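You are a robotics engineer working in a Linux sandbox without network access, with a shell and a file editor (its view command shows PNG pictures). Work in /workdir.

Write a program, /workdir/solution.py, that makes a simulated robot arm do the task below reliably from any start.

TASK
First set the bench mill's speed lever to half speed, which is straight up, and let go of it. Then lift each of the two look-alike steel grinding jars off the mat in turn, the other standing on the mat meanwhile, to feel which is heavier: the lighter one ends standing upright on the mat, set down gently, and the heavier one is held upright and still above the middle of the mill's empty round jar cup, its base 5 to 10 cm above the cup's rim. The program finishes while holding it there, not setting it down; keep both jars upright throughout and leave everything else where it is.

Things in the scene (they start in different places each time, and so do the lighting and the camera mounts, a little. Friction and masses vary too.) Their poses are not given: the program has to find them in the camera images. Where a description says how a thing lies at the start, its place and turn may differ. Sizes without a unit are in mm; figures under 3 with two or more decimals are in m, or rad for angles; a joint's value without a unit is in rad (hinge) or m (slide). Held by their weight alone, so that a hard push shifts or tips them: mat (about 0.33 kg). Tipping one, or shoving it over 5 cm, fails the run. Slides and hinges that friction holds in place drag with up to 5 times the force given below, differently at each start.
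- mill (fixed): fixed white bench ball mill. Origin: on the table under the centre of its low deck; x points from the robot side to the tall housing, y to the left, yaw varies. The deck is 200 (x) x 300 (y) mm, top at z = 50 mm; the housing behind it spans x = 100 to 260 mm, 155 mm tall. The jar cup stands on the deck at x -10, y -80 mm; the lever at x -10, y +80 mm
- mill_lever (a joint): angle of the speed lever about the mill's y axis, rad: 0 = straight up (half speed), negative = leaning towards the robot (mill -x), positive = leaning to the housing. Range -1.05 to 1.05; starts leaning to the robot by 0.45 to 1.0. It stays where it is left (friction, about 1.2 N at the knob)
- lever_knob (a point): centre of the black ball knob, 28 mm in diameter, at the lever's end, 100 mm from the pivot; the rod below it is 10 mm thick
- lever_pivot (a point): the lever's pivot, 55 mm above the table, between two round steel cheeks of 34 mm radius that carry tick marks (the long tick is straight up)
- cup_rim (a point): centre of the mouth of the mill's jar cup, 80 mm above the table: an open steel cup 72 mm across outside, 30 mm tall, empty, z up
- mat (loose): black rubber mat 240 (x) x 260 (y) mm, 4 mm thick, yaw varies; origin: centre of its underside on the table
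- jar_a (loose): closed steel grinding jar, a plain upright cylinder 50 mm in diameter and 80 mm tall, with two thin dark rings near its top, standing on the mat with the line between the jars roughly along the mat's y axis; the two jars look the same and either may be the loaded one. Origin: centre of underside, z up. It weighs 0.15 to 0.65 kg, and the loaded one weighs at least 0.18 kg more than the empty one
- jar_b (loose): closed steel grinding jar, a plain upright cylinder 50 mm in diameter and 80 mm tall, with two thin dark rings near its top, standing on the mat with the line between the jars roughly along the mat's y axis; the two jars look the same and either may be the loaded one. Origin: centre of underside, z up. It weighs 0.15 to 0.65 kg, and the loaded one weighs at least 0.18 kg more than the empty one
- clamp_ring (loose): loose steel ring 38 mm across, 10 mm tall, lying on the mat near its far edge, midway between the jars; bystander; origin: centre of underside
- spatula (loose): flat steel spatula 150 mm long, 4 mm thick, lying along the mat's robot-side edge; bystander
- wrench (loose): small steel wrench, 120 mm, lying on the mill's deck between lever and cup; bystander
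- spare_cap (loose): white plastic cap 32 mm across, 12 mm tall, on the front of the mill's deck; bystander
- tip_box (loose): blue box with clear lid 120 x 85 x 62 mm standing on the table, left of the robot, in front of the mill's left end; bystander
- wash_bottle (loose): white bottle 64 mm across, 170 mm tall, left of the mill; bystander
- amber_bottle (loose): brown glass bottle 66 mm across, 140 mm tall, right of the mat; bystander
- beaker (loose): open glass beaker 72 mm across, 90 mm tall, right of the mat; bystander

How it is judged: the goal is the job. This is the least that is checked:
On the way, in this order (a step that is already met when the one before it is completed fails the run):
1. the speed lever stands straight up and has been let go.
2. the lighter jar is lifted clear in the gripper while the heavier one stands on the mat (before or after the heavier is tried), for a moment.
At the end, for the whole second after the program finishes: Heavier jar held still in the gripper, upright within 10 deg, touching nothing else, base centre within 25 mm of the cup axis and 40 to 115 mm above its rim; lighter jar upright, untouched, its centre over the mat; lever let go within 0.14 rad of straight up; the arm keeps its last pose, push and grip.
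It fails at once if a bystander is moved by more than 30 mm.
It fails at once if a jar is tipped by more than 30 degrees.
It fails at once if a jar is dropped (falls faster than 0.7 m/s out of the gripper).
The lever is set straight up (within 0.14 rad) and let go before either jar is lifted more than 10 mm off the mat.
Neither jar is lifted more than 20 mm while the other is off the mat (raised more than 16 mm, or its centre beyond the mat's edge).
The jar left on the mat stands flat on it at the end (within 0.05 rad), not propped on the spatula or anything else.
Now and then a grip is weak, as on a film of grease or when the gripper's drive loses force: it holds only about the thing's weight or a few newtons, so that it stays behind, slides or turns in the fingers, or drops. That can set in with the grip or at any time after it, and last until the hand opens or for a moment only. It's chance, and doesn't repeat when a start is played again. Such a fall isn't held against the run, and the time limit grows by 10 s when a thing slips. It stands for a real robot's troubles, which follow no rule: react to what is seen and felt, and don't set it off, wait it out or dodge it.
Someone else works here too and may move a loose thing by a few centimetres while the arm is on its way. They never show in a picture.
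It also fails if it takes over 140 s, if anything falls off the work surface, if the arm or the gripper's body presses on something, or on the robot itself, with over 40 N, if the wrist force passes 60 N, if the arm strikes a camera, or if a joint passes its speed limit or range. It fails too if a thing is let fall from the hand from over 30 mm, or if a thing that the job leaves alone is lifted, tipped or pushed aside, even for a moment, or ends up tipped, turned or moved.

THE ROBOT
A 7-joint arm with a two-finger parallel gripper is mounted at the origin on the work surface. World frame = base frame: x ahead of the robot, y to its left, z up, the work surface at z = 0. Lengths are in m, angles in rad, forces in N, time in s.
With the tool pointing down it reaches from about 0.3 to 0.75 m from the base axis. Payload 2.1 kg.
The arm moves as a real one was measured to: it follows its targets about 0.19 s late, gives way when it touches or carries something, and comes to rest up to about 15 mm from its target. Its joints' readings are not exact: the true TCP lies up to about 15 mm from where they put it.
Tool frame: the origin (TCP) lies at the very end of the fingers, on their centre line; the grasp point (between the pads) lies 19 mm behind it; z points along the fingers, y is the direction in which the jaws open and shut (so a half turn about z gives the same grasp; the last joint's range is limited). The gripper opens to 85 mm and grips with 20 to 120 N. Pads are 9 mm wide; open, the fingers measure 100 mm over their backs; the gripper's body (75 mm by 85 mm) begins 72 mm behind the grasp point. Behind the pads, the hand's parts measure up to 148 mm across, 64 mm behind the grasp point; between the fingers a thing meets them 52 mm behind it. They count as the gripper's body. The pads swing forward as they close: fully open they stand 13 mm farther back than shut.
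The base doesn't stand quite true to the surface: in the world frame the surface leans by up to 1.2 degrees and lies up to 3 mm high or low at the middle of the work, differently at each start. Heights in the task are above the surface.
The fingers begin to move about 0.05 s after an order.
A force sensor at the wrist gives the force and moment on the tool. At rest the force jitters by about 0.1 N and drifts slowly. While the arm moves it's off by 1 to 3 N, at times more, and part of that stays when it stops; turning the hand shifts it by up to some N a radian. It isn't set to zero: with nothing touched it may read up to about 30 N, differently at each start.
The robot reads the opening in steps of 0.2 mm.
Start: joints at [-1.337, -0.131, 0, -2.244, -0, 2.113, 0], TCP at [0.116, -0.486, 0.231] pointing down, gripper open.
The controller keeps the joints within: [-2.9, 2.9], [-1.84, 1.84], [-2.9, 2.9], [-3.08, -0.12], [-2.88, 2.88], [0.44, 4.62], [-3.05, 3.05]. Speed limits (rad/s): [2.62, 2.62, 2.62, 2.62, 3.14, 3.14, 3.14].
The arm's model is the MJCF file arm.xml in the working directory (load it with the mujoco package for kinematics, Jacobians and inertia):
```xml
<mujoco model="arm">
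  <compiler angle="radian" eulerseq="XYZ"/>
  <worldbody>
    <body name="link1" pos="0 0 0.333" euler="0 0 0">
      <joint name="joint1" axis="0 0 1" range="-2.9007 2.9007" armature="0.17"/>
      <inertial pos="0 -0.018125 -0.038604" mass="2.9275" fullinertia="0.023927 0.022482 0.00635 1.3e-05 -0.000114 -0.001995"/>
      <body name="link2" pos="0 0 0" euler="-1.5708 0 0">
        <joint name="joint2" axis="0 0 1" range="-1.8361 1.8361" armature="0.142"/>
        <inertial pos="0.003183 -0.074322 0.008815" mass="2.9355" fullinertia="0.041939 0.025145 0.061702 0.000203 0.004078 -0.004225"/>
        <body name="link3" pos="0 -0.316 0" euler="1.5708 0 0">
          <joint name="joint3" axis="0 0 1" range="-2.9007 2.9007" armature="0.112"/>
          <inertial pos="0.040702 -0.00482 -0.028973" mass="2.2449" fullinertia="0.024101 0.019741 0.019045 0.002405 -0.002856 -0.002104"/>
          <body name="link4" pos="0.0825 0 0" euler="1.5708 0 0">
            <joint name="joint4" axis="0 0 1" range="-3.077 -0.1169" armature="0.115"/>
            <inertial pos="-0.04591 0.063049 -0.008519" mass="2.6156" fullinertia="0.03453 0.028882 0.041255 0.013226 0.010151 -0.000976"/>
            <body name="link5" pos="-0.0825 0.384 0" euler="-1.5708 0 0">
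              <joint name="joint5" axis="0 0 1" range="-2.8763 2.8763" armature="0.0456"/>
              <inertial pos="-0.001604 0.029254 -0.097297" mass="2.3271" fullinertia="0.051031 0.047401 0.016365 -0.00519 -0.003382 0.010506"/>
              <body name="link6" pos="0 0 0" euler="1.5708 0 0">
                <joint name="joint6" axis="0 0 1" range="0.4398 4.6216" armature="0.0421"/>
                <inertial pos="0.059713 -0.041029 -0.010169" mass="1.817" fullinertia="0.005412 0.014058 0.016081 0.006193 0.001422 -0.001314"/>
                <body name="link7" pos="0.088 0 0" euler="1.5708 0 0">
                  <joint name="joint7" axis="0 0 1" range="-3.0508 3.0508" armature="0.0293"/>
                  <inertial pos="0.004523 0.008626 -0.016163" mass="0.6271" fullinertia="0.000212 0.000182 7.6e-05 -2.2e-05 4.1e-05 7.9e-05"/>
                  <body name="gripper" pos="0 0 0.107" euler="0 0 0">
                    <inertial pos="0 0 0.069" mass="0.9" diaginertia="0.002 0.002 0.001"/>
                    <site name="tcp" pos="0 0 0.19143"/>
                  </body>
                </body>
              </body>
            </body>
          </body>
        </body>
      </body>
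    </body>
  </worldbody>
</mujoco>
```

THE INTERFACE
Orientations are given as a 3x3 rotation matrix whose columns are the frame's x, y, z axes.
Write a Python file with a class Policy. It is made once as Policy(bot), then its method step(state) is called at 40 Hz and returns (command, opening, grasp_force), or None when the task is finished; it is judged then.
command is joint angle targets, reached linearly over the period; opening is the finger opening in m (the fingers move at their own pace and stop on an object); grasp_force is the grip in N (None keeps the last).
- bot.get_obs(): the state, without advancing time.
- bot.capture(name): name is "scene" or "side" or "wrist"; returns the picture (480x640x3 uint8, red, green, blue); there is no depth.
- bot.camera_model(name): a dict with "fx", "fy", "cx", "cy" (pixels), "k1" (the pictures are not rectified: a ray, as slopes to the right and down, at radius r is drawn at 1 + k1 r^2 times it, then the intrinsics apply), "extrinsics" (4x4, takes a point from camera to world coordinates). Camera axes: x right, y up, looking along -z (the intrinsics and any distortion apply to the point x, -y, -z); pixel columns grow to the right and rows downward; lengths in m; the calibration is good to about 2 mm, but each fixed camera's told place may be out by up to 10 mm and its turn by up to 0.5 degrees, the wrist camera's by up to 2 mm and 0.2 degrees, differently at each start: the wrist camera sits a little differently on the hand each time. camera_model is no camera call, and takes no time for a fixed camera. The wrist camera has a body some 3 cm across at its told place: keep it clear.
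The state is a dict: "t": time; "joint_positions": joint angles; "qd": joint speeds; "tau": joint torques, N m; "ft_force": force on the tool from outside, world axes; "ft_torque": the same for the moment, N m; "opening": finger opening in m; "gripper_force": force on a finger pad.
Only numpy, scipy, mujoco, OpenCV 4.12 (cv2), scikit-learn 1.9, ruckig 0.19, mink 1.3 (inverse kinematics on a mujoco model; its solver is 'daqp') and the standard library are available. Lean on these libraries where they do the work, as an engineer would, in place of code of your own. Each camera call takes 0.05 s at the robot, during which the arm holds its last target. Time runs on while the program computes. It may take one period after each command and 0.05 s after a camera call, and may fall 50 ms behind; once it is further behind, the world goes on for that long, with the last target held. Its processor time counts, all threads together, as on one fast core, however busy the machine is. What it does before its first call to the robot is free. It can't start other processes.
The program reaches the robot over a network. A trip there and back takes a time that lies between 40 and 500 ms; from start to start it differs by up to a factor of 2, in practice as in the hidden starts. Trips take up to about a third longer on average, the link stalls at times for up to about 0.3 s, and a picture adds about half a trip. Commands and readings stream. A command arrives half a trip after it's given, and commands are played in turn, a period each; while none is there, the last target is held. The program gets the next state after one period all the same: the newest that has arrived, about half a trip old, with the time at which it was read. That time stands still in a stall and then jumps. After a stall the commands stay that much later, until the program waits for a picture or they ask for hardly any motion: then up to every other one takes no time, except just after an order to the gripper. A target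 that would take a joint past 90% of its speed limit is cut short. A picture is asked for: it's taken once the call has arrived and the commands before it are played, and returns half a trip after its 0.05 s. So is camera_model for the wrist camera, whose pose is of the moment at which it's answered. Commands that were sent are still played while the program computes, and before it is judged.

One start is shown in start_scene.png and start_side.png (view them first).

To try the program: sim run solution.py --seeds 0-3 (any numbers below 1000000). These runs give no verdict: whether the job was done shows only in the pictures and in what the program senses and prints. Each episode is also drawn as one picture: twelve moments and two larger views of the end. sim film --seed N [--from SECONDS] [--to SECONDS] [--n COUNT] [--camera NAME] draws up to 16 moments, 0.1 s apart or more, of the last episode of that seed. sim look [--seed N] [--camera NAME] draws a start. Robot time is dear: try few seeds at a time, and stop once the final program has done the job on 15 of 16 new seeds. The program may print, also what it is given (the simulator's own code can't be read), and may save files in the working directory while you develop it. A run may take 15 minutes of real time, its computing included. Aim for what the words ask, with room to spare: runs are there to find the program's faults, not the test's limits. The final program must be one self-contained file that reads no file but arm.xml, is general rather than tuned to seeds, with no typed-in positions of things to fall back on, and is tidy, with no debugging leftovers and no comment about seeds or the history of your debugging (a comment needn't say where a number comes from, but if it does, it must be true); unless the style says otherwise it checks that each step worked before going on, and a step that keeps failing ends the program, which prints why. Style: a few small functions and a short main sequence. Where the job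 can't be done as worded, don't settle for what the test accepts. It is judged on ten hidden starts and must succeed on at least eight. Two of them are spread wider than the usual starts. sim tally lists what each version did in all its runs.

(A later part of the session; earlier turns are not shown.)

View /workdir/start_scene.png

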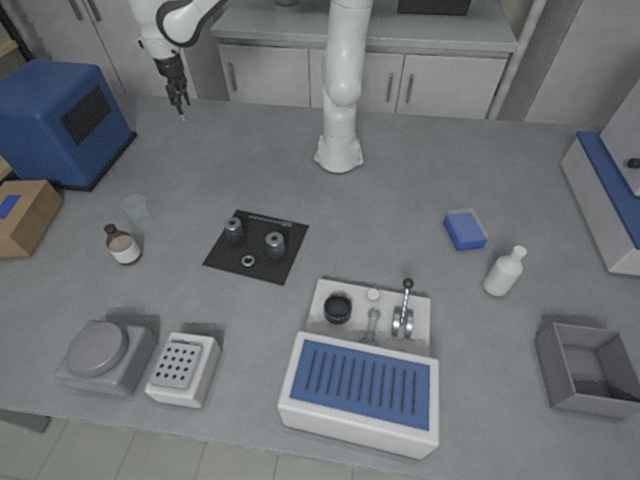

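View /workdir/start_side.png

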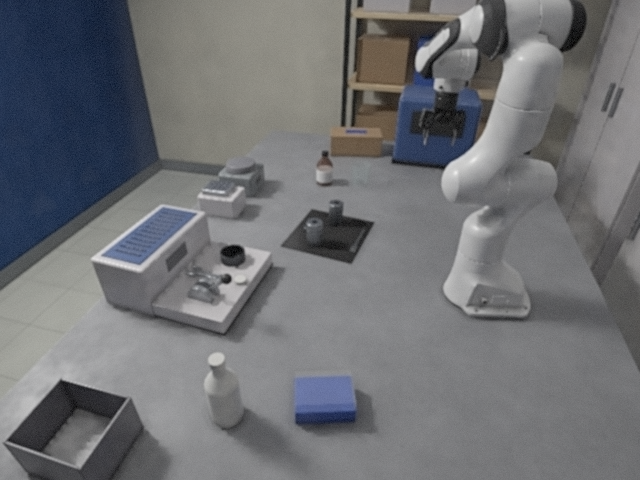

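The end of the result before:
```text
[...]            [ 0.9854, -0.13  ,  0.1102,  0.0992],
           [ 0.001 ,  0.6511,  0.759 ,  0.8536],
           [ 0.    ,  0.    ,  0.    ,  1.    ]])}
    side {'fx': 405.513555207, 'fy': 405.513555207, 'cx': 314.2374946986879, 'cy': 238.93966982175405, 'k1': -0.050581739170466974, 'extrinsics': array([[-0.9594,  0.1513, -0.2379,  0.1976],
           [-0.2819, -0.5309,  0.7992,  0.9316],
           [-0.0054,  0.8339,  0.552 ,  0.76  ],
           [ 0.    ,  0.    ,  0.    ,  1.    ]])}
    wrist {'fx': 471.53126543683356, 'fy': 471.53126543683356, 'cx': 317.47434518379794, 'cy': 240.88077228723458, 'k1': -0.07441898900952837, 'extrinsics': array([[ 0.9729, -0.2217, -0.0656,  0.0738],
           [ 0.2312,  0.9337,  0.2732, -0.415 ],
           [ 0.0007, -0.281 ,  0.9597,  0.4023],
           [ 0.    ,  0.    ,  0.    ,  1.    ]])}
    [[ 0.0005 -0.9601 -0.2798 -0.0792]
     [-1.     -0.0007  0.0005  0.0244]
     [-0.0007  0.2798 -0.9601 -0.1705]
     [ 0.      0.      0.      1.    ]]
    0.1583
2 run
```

```bash
cd /workdir; cat > dev/top.py <<'E'
import cv2,numpy as np
E={1:[[-0.1196,-0.7335,0.6691,1.1099],[0.9928,-0.0938,0.0746,0.0787],[0.0081,0.6732,0.7395,0.8179],[0,0,0,1]],
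2:[[-0.1704,-0.7478,0.6417,1.1058],[0.9854,-0.13,0.1102,0.0992],[0.001,0.6511,0.759,0.8536],[0,0,0,1]]}
def proj(P,T):
    c=(P-T[:3,3])@T[:3,:3]; s=np.stack([c[...,0],-c[...,1]],-1)/-c[...,2:]
    s=s*(1+0.02357*(s**2).sum(-1,keepdims=True)); return s*353.79+[319.88,237.15]
out=[]
for k in (1,2):
    im=cv2.imread(f'pics/look_{k}.png'); row=[]
    for z in (0.004,0.155):
        X,Y=np.meshgrid(np.arange(0.2,0.95,0.0015),np.arange(-0.55,0.5,0.0015),indexing='ij')
        uv=proj(np.stack([X,Y,X*0+z],-1),np.array(E[k])).astype('f4')
        t=cv2.remap(im,uv[...,0],uv[...,1],cv2.INTER_CUBIC); row.append(t)
        if z>0.1:
            h=cv2.cvtColor(t,cv2.COLOR_BGR2HSV); m=cv2.inRange(h,(100,80,40),(125,255,255))
        else:
            m=(t.max(2)<45).astype('u1')
        for c in cv2.findContours(m,cv2.RETR_EXTERNAL,cv2.CHAIN_APPROX_SIMPLE)[0]:
            if cv2.contourArea(c)>2000:
                (u,v),(w,hh),a=cv2.minAreaRect(c); print(k,z,0.2+v*.0015,-.55+u*.0015,w*1.5,hh*1.5,a)
    out.append(np.hstack(row))
cv2.imwrite('pics/m.png',np.vstack(out))
E
python dev/top.py
```

View /workdir/pics/m.png

```text
1 0.004 0.5628700408935547 -0.20407550048828127 254.2027587890625 237.46414947509766 2.4195094108581543
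1 0.155 0.8370560150146484 0.18669189453125 114.03948211669922 250.08185577392578 79.69515228271484
2 0.004 0.5181781616210938 -0.13772998046875 250.342529296875 232.98765563964844 12.425942420959473
2 0.155 0.7058771057128908 0.24517056274414062 254.96145629882812 115.16629028320312 8.637130737304688
2 0.155 0.4800356903076172 0.39816616821289064 78.80142402648926 122.43402099609375 3.5035319328308105
```

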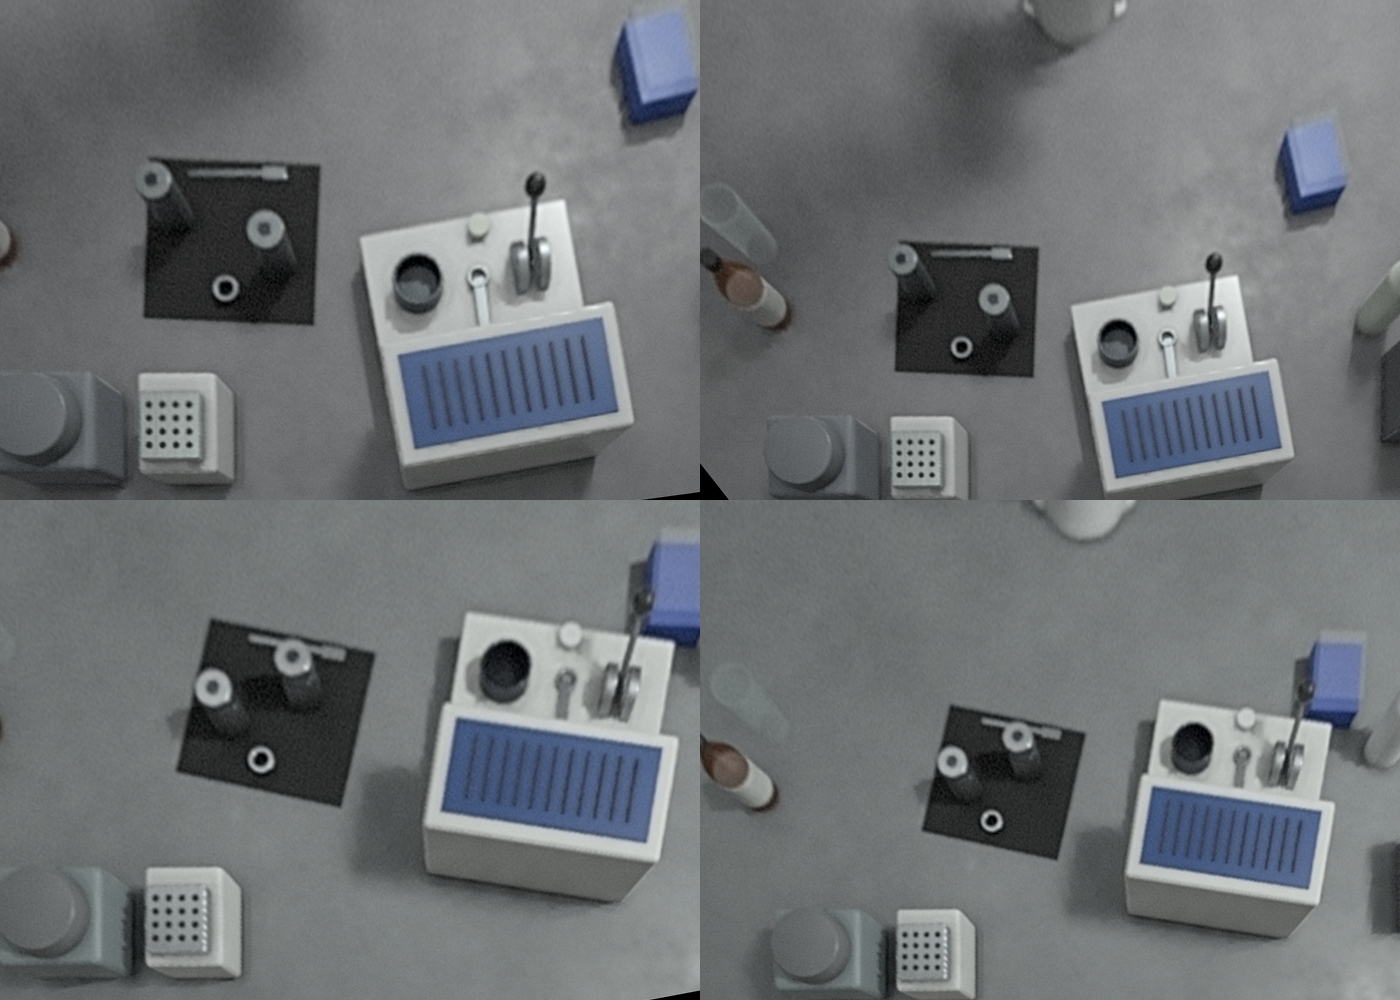

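```bash
cd /workdir; cat > dev/base.py <<'E'
import cv2, mink, mujoco, pickle
import numpy as np
from ruckig import InputParameter, Ruckig, Trajectory
from scipy.spatial.transform import Rotation
np.set_printoptions(precision=4,suppress=True,linewidth=160)
DT=0.025
def rot_z(a): return Rotation.from_euler('z',a).as_matrix()
def down(yaw): return rot_z(yaw)@np.diag([1.,-1,-1])
class View:
    def __init__(s,bot,name):
        s.image=bot.capture(name); m=s.model=bot.camera_model(name)
        s.T=np.array(m['extrinsics']); s.f=np.array([m['fx'],m['fy']]); s.c=np.array([m['cx'],m['cy']]); s.k1=m['k1']
    def project(s,P):
        c=(P-s.T[:3,3])@s.T[:3,:3]; r=c[...,:2]*[1,-1]/-c[...,2:]
        return r*(1+s.k1*(r**2).sum(-1,keepdims=True))*s.f+s.c
def rect(v,z,fn,size):
    X,Y=np.meshgrid(np.arange(0.2,1.0,0.002),np.arange(-0.6,0.6,0.002),indexing='ij')
    uv=v.project(np.stack([X,Y,X*0+z],-1)).astype('f4'); t=cv2.remap(v.image,uv,None,cv2.INTER_LINEAR,borderValue=(255,255,255))
    best=None
    for c in cv2.findContours(fn(t),cv2.RETR_EXTERNAL,cv2.CHAIN_APPROX_SIMPLE)[0]:
        p=cv2.boxPoints(cv2.minAreaRect(c))[:,::-1]*0.002+[0.2,-0.6]
        e=sorted([p[1]-p[0],p[2]-p[1]],key=lambda e:-abs(e[0])/(np.linalg.norm(e)+1e-9))
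        err=np.abs(np.linalg.norm(e,axis=1)-size).sum()
        if best is None or err<best[0]: best=(err,p.mean(0),np.arctan(e[0][1]/(e[0][0]+1e-9)))
    return best
class Base:
    def __init__(s,bot):
        s.bot=bot; s.m=mujoco.MjModel.from_xml_path('arm.xml'); s.d=mujoco.MjData(s.m)
        s.cfg=mink.Configuration(s.m); s.task=mink.FrameTask('tcp','site',1.,.5); s.post=mink.PostureTask(s.m,[0,0,.02,0,0,0,0]); s.post.set_target(np.zeros(7))
        s.st=bot.get_obs(); s.q=np.array(s.st['joint_positions']); s.cfg.update(s.q)
        p,R=s.fk(s.q); s.pose=np.r_[p,np.arctan2(R[1,0],R[0,0])]; s.bias=np.zeros(7)
        s.open=.085; s.force=40; s.log=[]; s.pics={}; s.tag=''; s.gen=s.main()
    def fk(s,q):
        s.d.qpos[:]=q; mujoco.mj_kinematics(s.m,s.d); return s.d.site_xpos[0].copy(),s.d.site_xmat[0].reshape(3,3).copy()
    def send(s,pose):
        s.pose=np.array(pose); s.task.set_target(mink.SE3.from_rotation_and_translation(mink.SO3.from_matrix(down(pose[3])),s.pose[:3]))
        for _ in range(2): s.cfg.integrate_inplace(mink.solve_ik(s.cfg,[s.task,s.post],1.,'daqp',1e-6,limits=[]),1.)
        s.q=s.cfg.q
        yield
    def wait(s,T):
        for _ in range(round(T/DT)): yield
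    def move(s,goal,v=.3):
        i=InputParameter(4); i.current_position=list(s.pose); i.target_position=list(goal)
        i.max_velocity=[v]*3+[1.2]; i.max_acceleration=[.6]*3+[2.5]; i.max_jerk=[3.]*3+[12]
        from ruckig import Synchronization; i.synchronization=Synchronization.Phase
        tr=Trajectory(4); Ruckig(4).calculate(i,tr)
        for t in np.arange(DT,tr.duration+DT,DT): yield from s.send(tr.at_time(min(t,tr.duration))[0])
    def err(s):
        p,R=s.fk(s.st['joint_positions']); return np.r_[(p-s.pose[:3])*1e3, Rotation.from_matrix(R@down(s.pose[3]).T).as_rotvec()*57.3]
    def snap(s,key,name='wrist'):
        v=View(s.bot,name); s.pics[key]=(v.image,v.model,s.pose.copy(),s.st['joint_positions']); return v
    def step(s,st):
        s.st=st
        try: next(s.gen)
        except StopIteration:
            pickle.dump((s.log,s.pics),open(f'data/{s.name}_{abs(s.log[0][1]["ft_force"][0])*1e4:.0f}.pkl','wb')); print('saved',abs(s.log[0][1]["ft_force"][0])*1e4); return None
        s.log.append((s.tag,st,s.pose.copy(),s.q+s.bias))
        return s.q+s.bias,s.open,s.force
E
cat > dev/p1_.py <<'E'
class Policy(Base):
    name='p1'
    def go(s,key,g):
        s.tag=key
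        yield from s.move(g); yield from s.wait(1.); print(key,round(s.st['t'],1),s.err(),s.st['ft_force'])
        for k in range(2):
            s.bias+=s.q-s.st['joint_positions']; yield from s.wait(.9); print('   ',s.err(),s.st['ft_force'])
        s.snap(key)
    def main(s):
        yield
        v=s.snap('scene','scene'); s.snap('side','side')
        _,mat,my=rect(v,.004,lambda t:(t.max(2)<45).astype('u1'),(.24,.26))
        _,lid,yaw=rect(v,.155,lambda t:cv2.inRange(cv2.cvtColor(t,cv2.COLOR_RGB2HSV),(100,80,40),(125,255,255)),(.115,.255))
        R=rot_z(yaw)[:2,:2]; mill=lid-R@[.18,0]; print(mat,my,mill,yaw)
        yield from s.move(np.r_[s.pose[:2],.3,s.pose[3]])
        yield from s.go('mat0',np.r_[mat,.27,my])
        yield from s.go('mill0',np.r_[mill+R@[0,0],.28,yaw])
        yield from s.go('mill1',np.r_[mill+R@[-.05,.08],.21,yaw])
        yield from s.go('mill2',np.r_[mill+R@[-.01,-.08],.21,yaw])
        yield from s.go('mat1',np.r_[mat,.25,my-np.pi/2])
        yield from s.go('mat2',np.r_[mat+[0,-.06],.13,my-np.pi/2])
        yield from s.go('mat3',np.r_[mat+[0,.06],.13,my-np.pi/2])
E
cat dev/base.py dev/p1_.py > dev/p1.py; sim run dev/p1.py --seeds 1-3
```

```text
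seed 1: ran (41.85 s, 0.05 s of it while the program computed)
  peaks (forces smoothed over 0.04 s; joint_speed as a share of its limit): {'wrist_N': 1.57, 'joint_speed': 0.29}
  printed:
    [ 0.5629 -0.2032] -0.04995847472553481 [0.6604 0.156 ] 0.1732458582927416
    mat0 5.3 [-0.8318  2.0021 -2.5129 -0.2021 -0.7234 -0.7482] [ 0.9259 -4.2893 -2.1479]
        [-1.3113 -0.312   0.9204 -0.0051 -0.0868 -0.059 ] [ 0.798  -4.1716 -2.0206]
        [ 0.2226  0.0082 -0.6559  0.0414  0.0497  0.0632] [ 0.8788 -4.2134 -1.9404]
    mill0 11.2 [-0.9929 -2.1973 -1.7741 -0.1274  0.2135  1.6178] [ 0.885  -4.1225 -2.1171]
        [ 0.2382 -1.6327  0.1405 -0.0781 -0.0107  0.222 ] [ 1.0259 -4.612  -2.3654]
        [ 0.0014 -0.4839 -0.1787 -0.0838  0.0121 -0.0536] [ 0.9519 -4.4095 -2.2685]
    mill1 16.0 [ 6.4021  4.9816  0.2092 -0.6347  1.2996 -0.0522] [ 0.8307 -4.4003 -2.1325]
        [ 1.0472 -0.6206 -1.1787 -0.1488  0.075  -0.3514] [ 0.9132 -4.3667 -1.6823]
        [-0.6192 -1.2381  0.1946 -0.0835 -0.0894 -0.3496] [ 0.8376 -4.283  -2.4059]
    mill2 21.2 [-6.9613 -0.5677  2.3451  0.1593 -1.5023 -1.2924] [ 0.968  -4.513  -2.0501]
        [-0.82    0.1431 -0.1652 -0.0088 -0.1836 -0.1649] [ 1.2265 -4.074  -2.4515]
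        [ 0.7885  0.3163  0.2057 -0.0343  0.0332  0.0465] [ 0.9908 -4.1833 -2.0591]
    mat1 27.3 [11.9168 -5.1926 -1.1451  0.172   0.4613  1.8732] [ 0.9204 -4.763  -2.1238]
        [-2.7274  0.9187  0.996   0.3289  0.8837  0.0656] [ 1.0335 -4.6298 -1.7808]
        [-3.2417  1.0983 -0.3687  0.1845  0.4909 -0.0826] [ 0.9185 -4.6922 -2.1329]
    mat2 32.3 [-8.8869  6.4082  1.4209  0.1407  0.2693 -1.8598] [ 0.7989 -4.7889 -2.0636]
        [-2.7979  3.5254  4.35   -0.1057 -0.2686 -0.014 ] [ 0.9856 -5.0276 -1.9319]
        [ 0.0481 -0.1281 -1.1039 -0.0176 -0.0787  0.0818] [ 0.6672 -5.1314 -2.3027]
    mat3 37.4 [11.2567 -4.0056 -4.4176  0.253   0.3794  1.8652] [ 0.6636 -5.0189 -1.941 ]
        [ 0.2829 -1.5067 -0.1678  0.1285  0.0348 -0.0002] [ 0.776  -5.0527 -1.5259]
        [-0.7374 -0.0007 -0.4041  0.0376 -0.0253 -0.083 ] [ 1.0004 -4.9164 -1.6785]
    saved 7421.3423005252625
seed 2: ran (39.56 s, 0.13 s of it while the program computed)
  peaks (forces smoothed over 0.04 s; joint_speed as a share of its limit): {'wrist_N': 1.72, 'joint_speed': 0.34}
  printed:
    [ 0.5186 -0.1381] -0.2110933071494326 [0.5278 0.2725] -0.1526487368373158
    mat0 5.0 [-4.3954  2.338  -2.1689 -0.0149  0.0586 -0.7573] [-0.2191 -1.5542 -7.1915]
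        [ 0.0532 -0.9568  0.3089 -0.0931 -0.2985 -0.0441] [-0.4159 -2.0281 -7.0953]
        [ 1.1773 -0.3035 -0.3819 -0.0718 -0.2493  0.0622] [-0.1721 -1.8271 -7.3428]
    mill0 10.7 [ 2.5293 -1.6001 -1.565   0.151  -0.3624  1.6382] [-0.0061 -1.7243 -7.3841]
        [ 0.4703 -1.1928  0.1304 -0.0217 -0.0133  0.0906] [-0.3225 -1.9354 -7.3307]
        [ 0.2321 -0.7441  0.127  -0.0233 -0.0116 -0.0521] [-0.2536 -1.8255 -7.2586]
    mill1 15.3 [-1.6022  2.0604  0.2833 -0.9834  1.2285  0.0474] [-0.2075 -1.629  -7.2128]
        [ 4.7633  3.3965 -1.5417 -0.1486  0.0994 -0.2054] [-0.4067 -1.5409 -7.0014]
        [-0.0176 -0.2417  0.6881 -0.0357 -0.0473 -0.2153] [-0.1325 -1.5678 -7.322 ]
    mill2 20.2 [-1.0765  0.3342 -0.8809 -0.0252  0.0522 -1.5759] [-0.0594 -1.6393 -7.3477]
        [-0.744   0.195  -0.4002  0.0054 -0.0182 -0.0028] [-0.0813 -1.5462 -7.2595]
        [-0.4807 -0.4757 -0.4016  0.0065 -0.0184  0.0136] [-0.3873 -1.774  -7.1221]
    mat1 25.9 [-5.1604  0.3689 -0.5089 -0.4623 -1.6004  1.8373] [-0.3834 -2.1362 -7.0163]
        [-0.3678 -0.5799 -0.3511 -0.0066 -0.0133 -0.0138] [-0.2995 -2.314  -6.9982]
        [-0.0816 -0.58    0.2752  0.0029  0.0227 -0.0531] [-0.3712 -2.294  -7.0218]
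    mat2 30.6 [ 0.4448  1.8725 -0.7741  0.5704  1.5228 -1.8169] [-0.2879 -1.7964 -7.2856]
        [ 6.4458 -0.3958 -0.7583  0.0768  0.1418  0.0513] [-0.2283 -1.7195 -7.2373]
        [ 0.509   0.3309 -0.3527  0.0264  0.0156  0.0531] [-0.327  -1.9458 -7.1811]
    mat3 35.4 [-0.7098 -1.9248 -0.8672  0.0617  0.0902  1.7852] [-0.4818 -1.9972 -7.3103]
        [-0.2654 -1.6335 -0.2391  0.044  -0.0032 -0.0541] [-0.4453 -1.7461 -7.3055]
        [ 0.0526  0.1363 -0.0921 -0.0011 -0.0124 -0.0351] [-0.2245 -2.0194 -7.3663]
    saved 1975.9267763093517
seed 3: ran (40.28 s, 0.07 s of it while the program computed)
  peaks (forces smoothed over 0.04 s; joint_speed as a share of its limit): {'wrist_N': 1.55, 'joint_speed': 0.34}
  printed:
    [ 0.4207 -0.221 ] -0.16109180557238473 [0.6335 0.0948] 0.03702069498637473
    mat0 4.8 [-5.7947  4.347  -1.4886  0.0758  0.4158 -0.7479] [ 2.1289 -0.0334  0.1881]
        [-1.293  -0.6212  0.3505 -0.0176  0.0641 -0.0677] [2.1496 0.1939 0.0705]
        [-0.0517  0.1088 -0.0891 -0.0005  0.0536  0.0963] [2.4119 0.0319 0.1978]
    mill0 10.4 [ 5.2802 -0.9282 -3.7933  0.0748 -1.1127  1.6161] [ 2.1393 -0.2259 -0.012 ]
        [ 0.3321 -1.6535  0.2481 -0.068  -0.0324  0.1727] [ 2.1674 -0.0697 -0.1492]
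        [ 0.0189 -0.8857  0.1555 -0.0737  0.0055 -0.0627] [ 2.345  -0.2785 -0.2143]
    mill1 15.2 [ 5.6055  4.4388 -0.0089 -0.5227  1.499   0.0075] [ 2.2656 -0.0937  0.2863]
        [ 0.4651 -0.3091 -0.7663 -0.0963  0.1229 -0.281 ] [ 1.8173 -0.2924 -0.206 ]
        [-0.5069 -0.63    0.0542 -0.0378 -0.068  -0.2839] [ 2.1073  0.1609 -0.014 ]
    mill2 20.2 [-10.0966  -0.6067   2.6436  -0.0042  -0.8838  -1.4984] [2.3472 0.2408 0.0845]
        [ 3.3187  0.3197 -1.8176 -0.0062 -0.8879 -0.0542] [ 2.1582  0.0813 -0.0159]
        [ 0.6203  0.2617  0.9771 -0.028  -0.0246  0.0437] [2.4691 0.0713 0.2531]
    mat1 26.2 [ 9.5229 -5.0951  1.692   0.3722  0.6617  1.868 ] [2.6478 0.0364 0.0511]
        [-3.0282  1.6795  0.6864  0.4567  0.8563  0.0496] [2.6994 0.0227 0.2154]
        [-2.0453  1.1797  0.0897  0.2039  0.3765 -0.0543] [ 2.5415 -0.2738  0.0979]
    mat2 31.1 [-7.013   6.9657  1.8055 -0.0162 -0.0269 -1.7744] [2.4214 0.0888 0.2465]
        [-0.9852  1.7862  3.4545 -0.2339 -0.3525 -0.0214] [ 2.5362 -0.0044  0.193 ]
        [ 0.2011  0.0393 -0.6508 -0.0335 -0.0513  0.0487] [2.3887 0.0187 0.2559]
    mat3 36.0 [ 8.164  -5.4234 -2.847   0.2294  0.7586  1.7802] [2.6636 0.1369 0.3469]
        [-0.502  -1.8499 -0.5158 -0.0276  0.1088 -0.0414] [2.305  0.0624 0.3356]
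        [-0.0417  0.1335 -0.2094 -0.0059 -0.0153 -0.0389] [ 2.5288 -0.0162  0.1856]
    saved 23862.03304365955
seed 1 drawn, picture: /workdir/pics/film_5_1.png
seed 2 drawn, picture: /workdir/pics/film_5_2.png
seed 3 drawn, picture: /workdir/pics/film_5_3.png
3 run
```

```bash
cd /workdir; ls data; mv data/p1_7421.pkl data/p1_1.pkl; mv data/p1_1976.pkl data/p1_2.pkl; mv data/p1_23862.pkl data/p1_3.pkl; python -c "
import pickle,cv2,numpy as np
for k in (1,2,3):
    log,p=pickle.load(open(f'data/p1_{k}.pkl','rb'))
    im=[p[n][0][...,::-1] for n in ('mill0','mill1','mill2','mat0','mat1','mat2')]
    cv2.imwrite(f'pics/m{k}.png',np.vstack([np.hstack(im[:3]),np.hstack(im[3:])]))
"
```

View /workdir/pics/m1.png

View /workdir/pics/m2.png

View /workdir/pics/m3.png

```text
p1_1976.pkl
p1_23862.pkl
p1_7421.pkl
```

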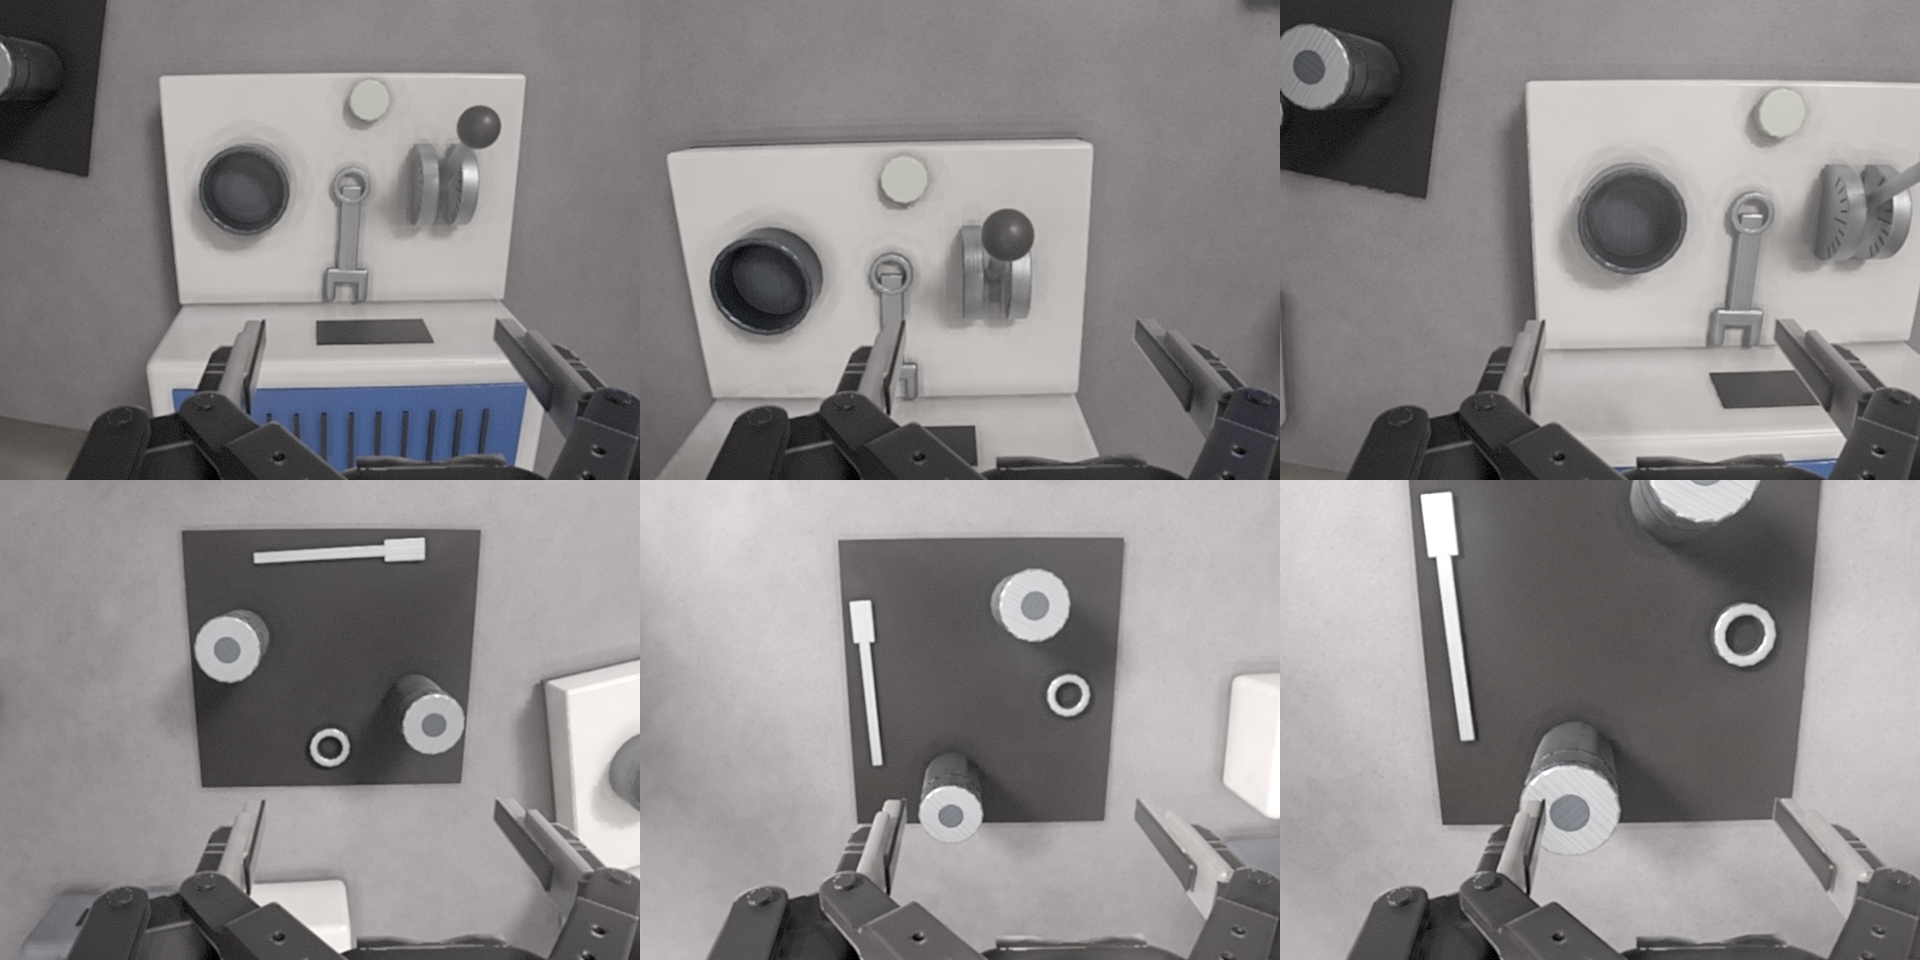

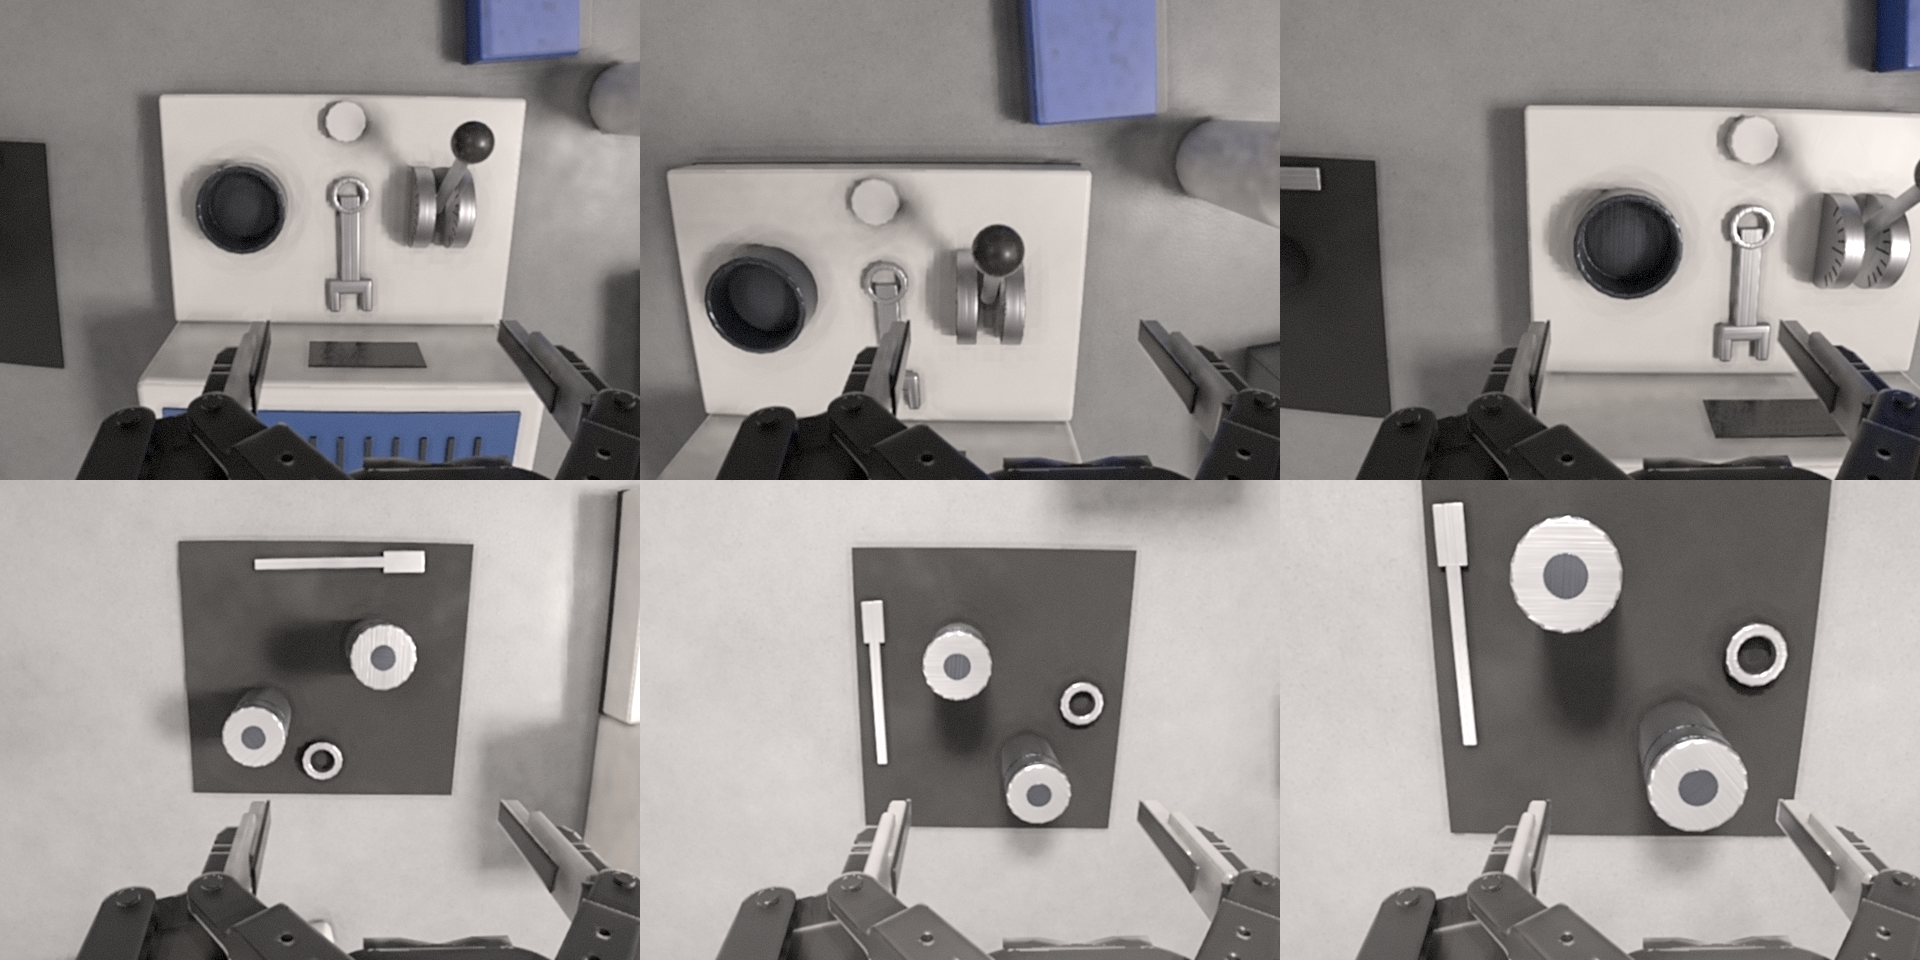

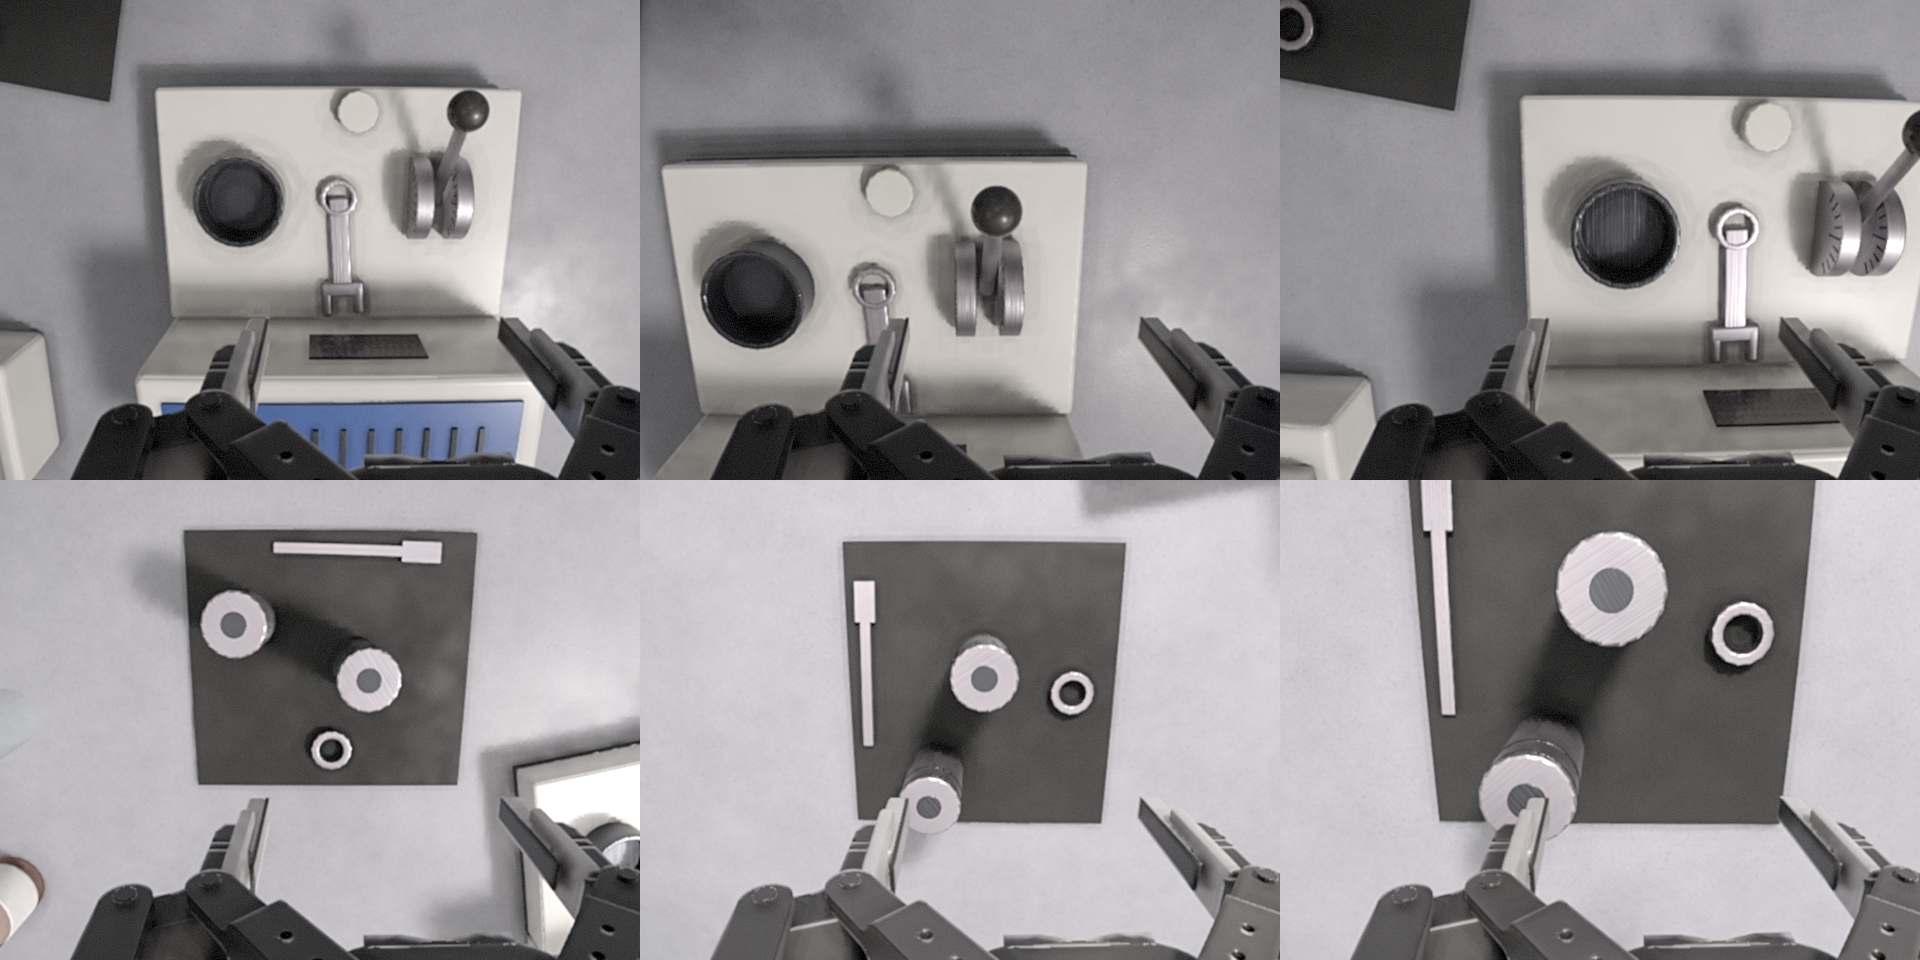

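```bash
cd /workdir; python -c "import matplotlib; print(matplotlib.__version__)"; cat > dev/plot.py <<'E'
import cv2,numpy as np
def plot(rows,fn,W=1800,H=130):
    out=[]
    for name,series in rows:
        im=np.full((H,W,3),255,'u1'); t0=min(s[0].min() for s in series); t1=max(s[0].max() for s in series)
        lo=min(s[1].min() for s in series); hi=max(s[1].max() for s in series)+1e-9
        for k in range(int(np.ceil(t0)),int(t1)+1):
            x=int((k-t0)/(t1-t0)*W); cv2.line(im,(x,0),(x,H),(225,225,225))
            if k%2==0: cv2.putText(im,str(k),(x,H-3),0,.35,(0,0,0))
        if lo<0<hi: y=int(H-5-(0-lo)/(hi-lo)*(H-10)); cv2.line(im,(0,y),(W,y),(150,150,150))
        for (t,y),c in zip(series,[(200,0,0),(0,140,0),(0,0,220),(0,0,0)]):
            cv2.polylines(im,[np.c_[(t-t0)/(t1-t0)*W,H-5-(y-lo)/(hi-lo)*(H-10)].astype('i4')],False,c)
        cv2.putText(im,f'{name} [{lo:.3f},{hi:.3f}]',(3,14),0,.5,(0,0,0)); im[-1]=0; out.append(im)
    cv2.imwrite(fn,np.vstack(out))
E
cat > dev/a1.py <<'E'
import pickle,sys; sys.path.insert(0,'dev'); from plot import *
np.set_printoptions(precision=4,suppress=True,linewidth=160)
log,p=pickle.load(open('data/p1_1.pkl','rb'))
t=np.array([l[1]['t'] for l in log]); q=np.array([l[1]['joint_positions'] for l in log]); c=np.array([l[3] for l in log]); F=np.array([l[1]['ft_force'] for l in log])
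print(np.round(np.diff(t)[:80],3))
for k in (1,2,3):
  L,_=pickle.load(open(f'data/p1_{k}.pkl','rb')); Q=np.array([l[1]['joint_positions'] for l in L]); C=np.array([l[3] for l in L])
  v=np.gradient(C,axis=0)/.025
  for j in range(7):
    best=None
    for d in range(4,30):
        m=np.abs(v[:-d,j])>.02; e=(C[:-d,j]-Q[d:,j])[m]
        if m.sum()<10: continue
        A=np.c_[np.sign(v[:-d,j][m]),np.ones(m.sum())]; x=np.linalg.lstsq(A,e)[0]; r=(e-A@x).std()
        if best is None or r<best[0]: best=(r,d,x)
    print(k,j,best)
d=14
plot([(f'e{j+1}',[(t[d:],c[:-d,j]-q[d:,j]),(t,np.clip(np.gradient(c[:,j])/.025*.1,-.01,.01))]) for j in range(7)]+[('F',[(t,F[:,i]-F[0,i]) for i in range(3)])],'pics/m.png')
E
python dev/a1.py
```

View /workdir/pics/m.png

```text
[0.    1.242 0.025 0.025 0.025 0.008 0.025 0.058 0.025 0.017 0.025 0.017 0.025 0.025 0.017 0.025 0.042 0.025 0.025 0.025 0.033 0.025 0.    0.017 0.025 0.017
 0.017 0.025 0.067 0.025 0.025 0.033 0.025 0.008 0.025 0.033 0.025 0.025 0.025 0.025 0.025 0.025 0.033 0.025 0.017 0.025 0.025 0.025 0.025 0.008 0.025 0.042
 0.025 0.025 0.025 0.033 0.025 0.025 0.025 0.017 0.017 0.025 0.042 0.025 0.008 0.025 0.025 0.025 0.025 0.025 0.025 0.033 0.025 0.033 0.025 0.008 0.025 0.033
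 0.025 0.025]
1 0 (np.float64(0.005723079053520769), 27, array([ 0.0051, -0.0039]))
1 1 (np.float64(0.017536987040629868), 29, array([ 0.0126, -0.0037]))
1 2 (np.float64(0.006630698418454555), 28, array([ 0.0071, -0.0008]))
1 3 (np.float64(0.022840687893591345), 29, array([0.0171, 0.0024]))
1 4 None
1 5 (np.float64(0.014695341707477763), 29, array([ 0.0095, -0.004 ]))
1 6 (np.float64(0.012688330594801534), 28, array([ 0.0084, -0.003 ]))
2 0 (np.float64(0.0074782829489426755), 22, array([ 0.0072, -0.0051]))
2 1 (np.float64(0.01331985768497382), 26, array([ 0.0065, -0.01  ]))
2 2 (np.float64(0.00918370897729971), 29, array([0.0024, 0.0037]))
2 3 (np.float64(0.01809457420602181), 27, array([ 0.0044, -0.0033]))
2 4 None
2 5 (np.float64(0.014616826343004367), 23, array([ 0.0138, -0.001 ]))
2 6 (np.float64(0.01362983216276552), 24, array([ 0.0036, -0.0023]))
3 0 (np.float64(0.007292487473211914), 25, array([ 0.0042, -0.005 ]))
3 1 (np.float64(0.01440208696869171), 29, array([ 0.0044, -0.0073]))
3 2 (np.float64(0.006252722257371544), 23, array([ 0.0086, -0.0026]))
3 3 (np.float64(0.017642507294239797), 29, array([ 0.005 , -0.0015]))
3 4 None
3 5 (np.float64(0.014325286144854142), 27, array([ 0.0071, -0.0013]))
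3 6 (np.float64(0.012486244231484383), 26, array([ 0.0076, -0.0009]))
Traceback (most recent call last):
  File "<string>", line 1, in <module>
    import matplotlib; print(matplotlib.__version__)
    ^^^^^^^^^^^^^^^^^
ModuleNotFoundError: No module named 'matplotlib'
```

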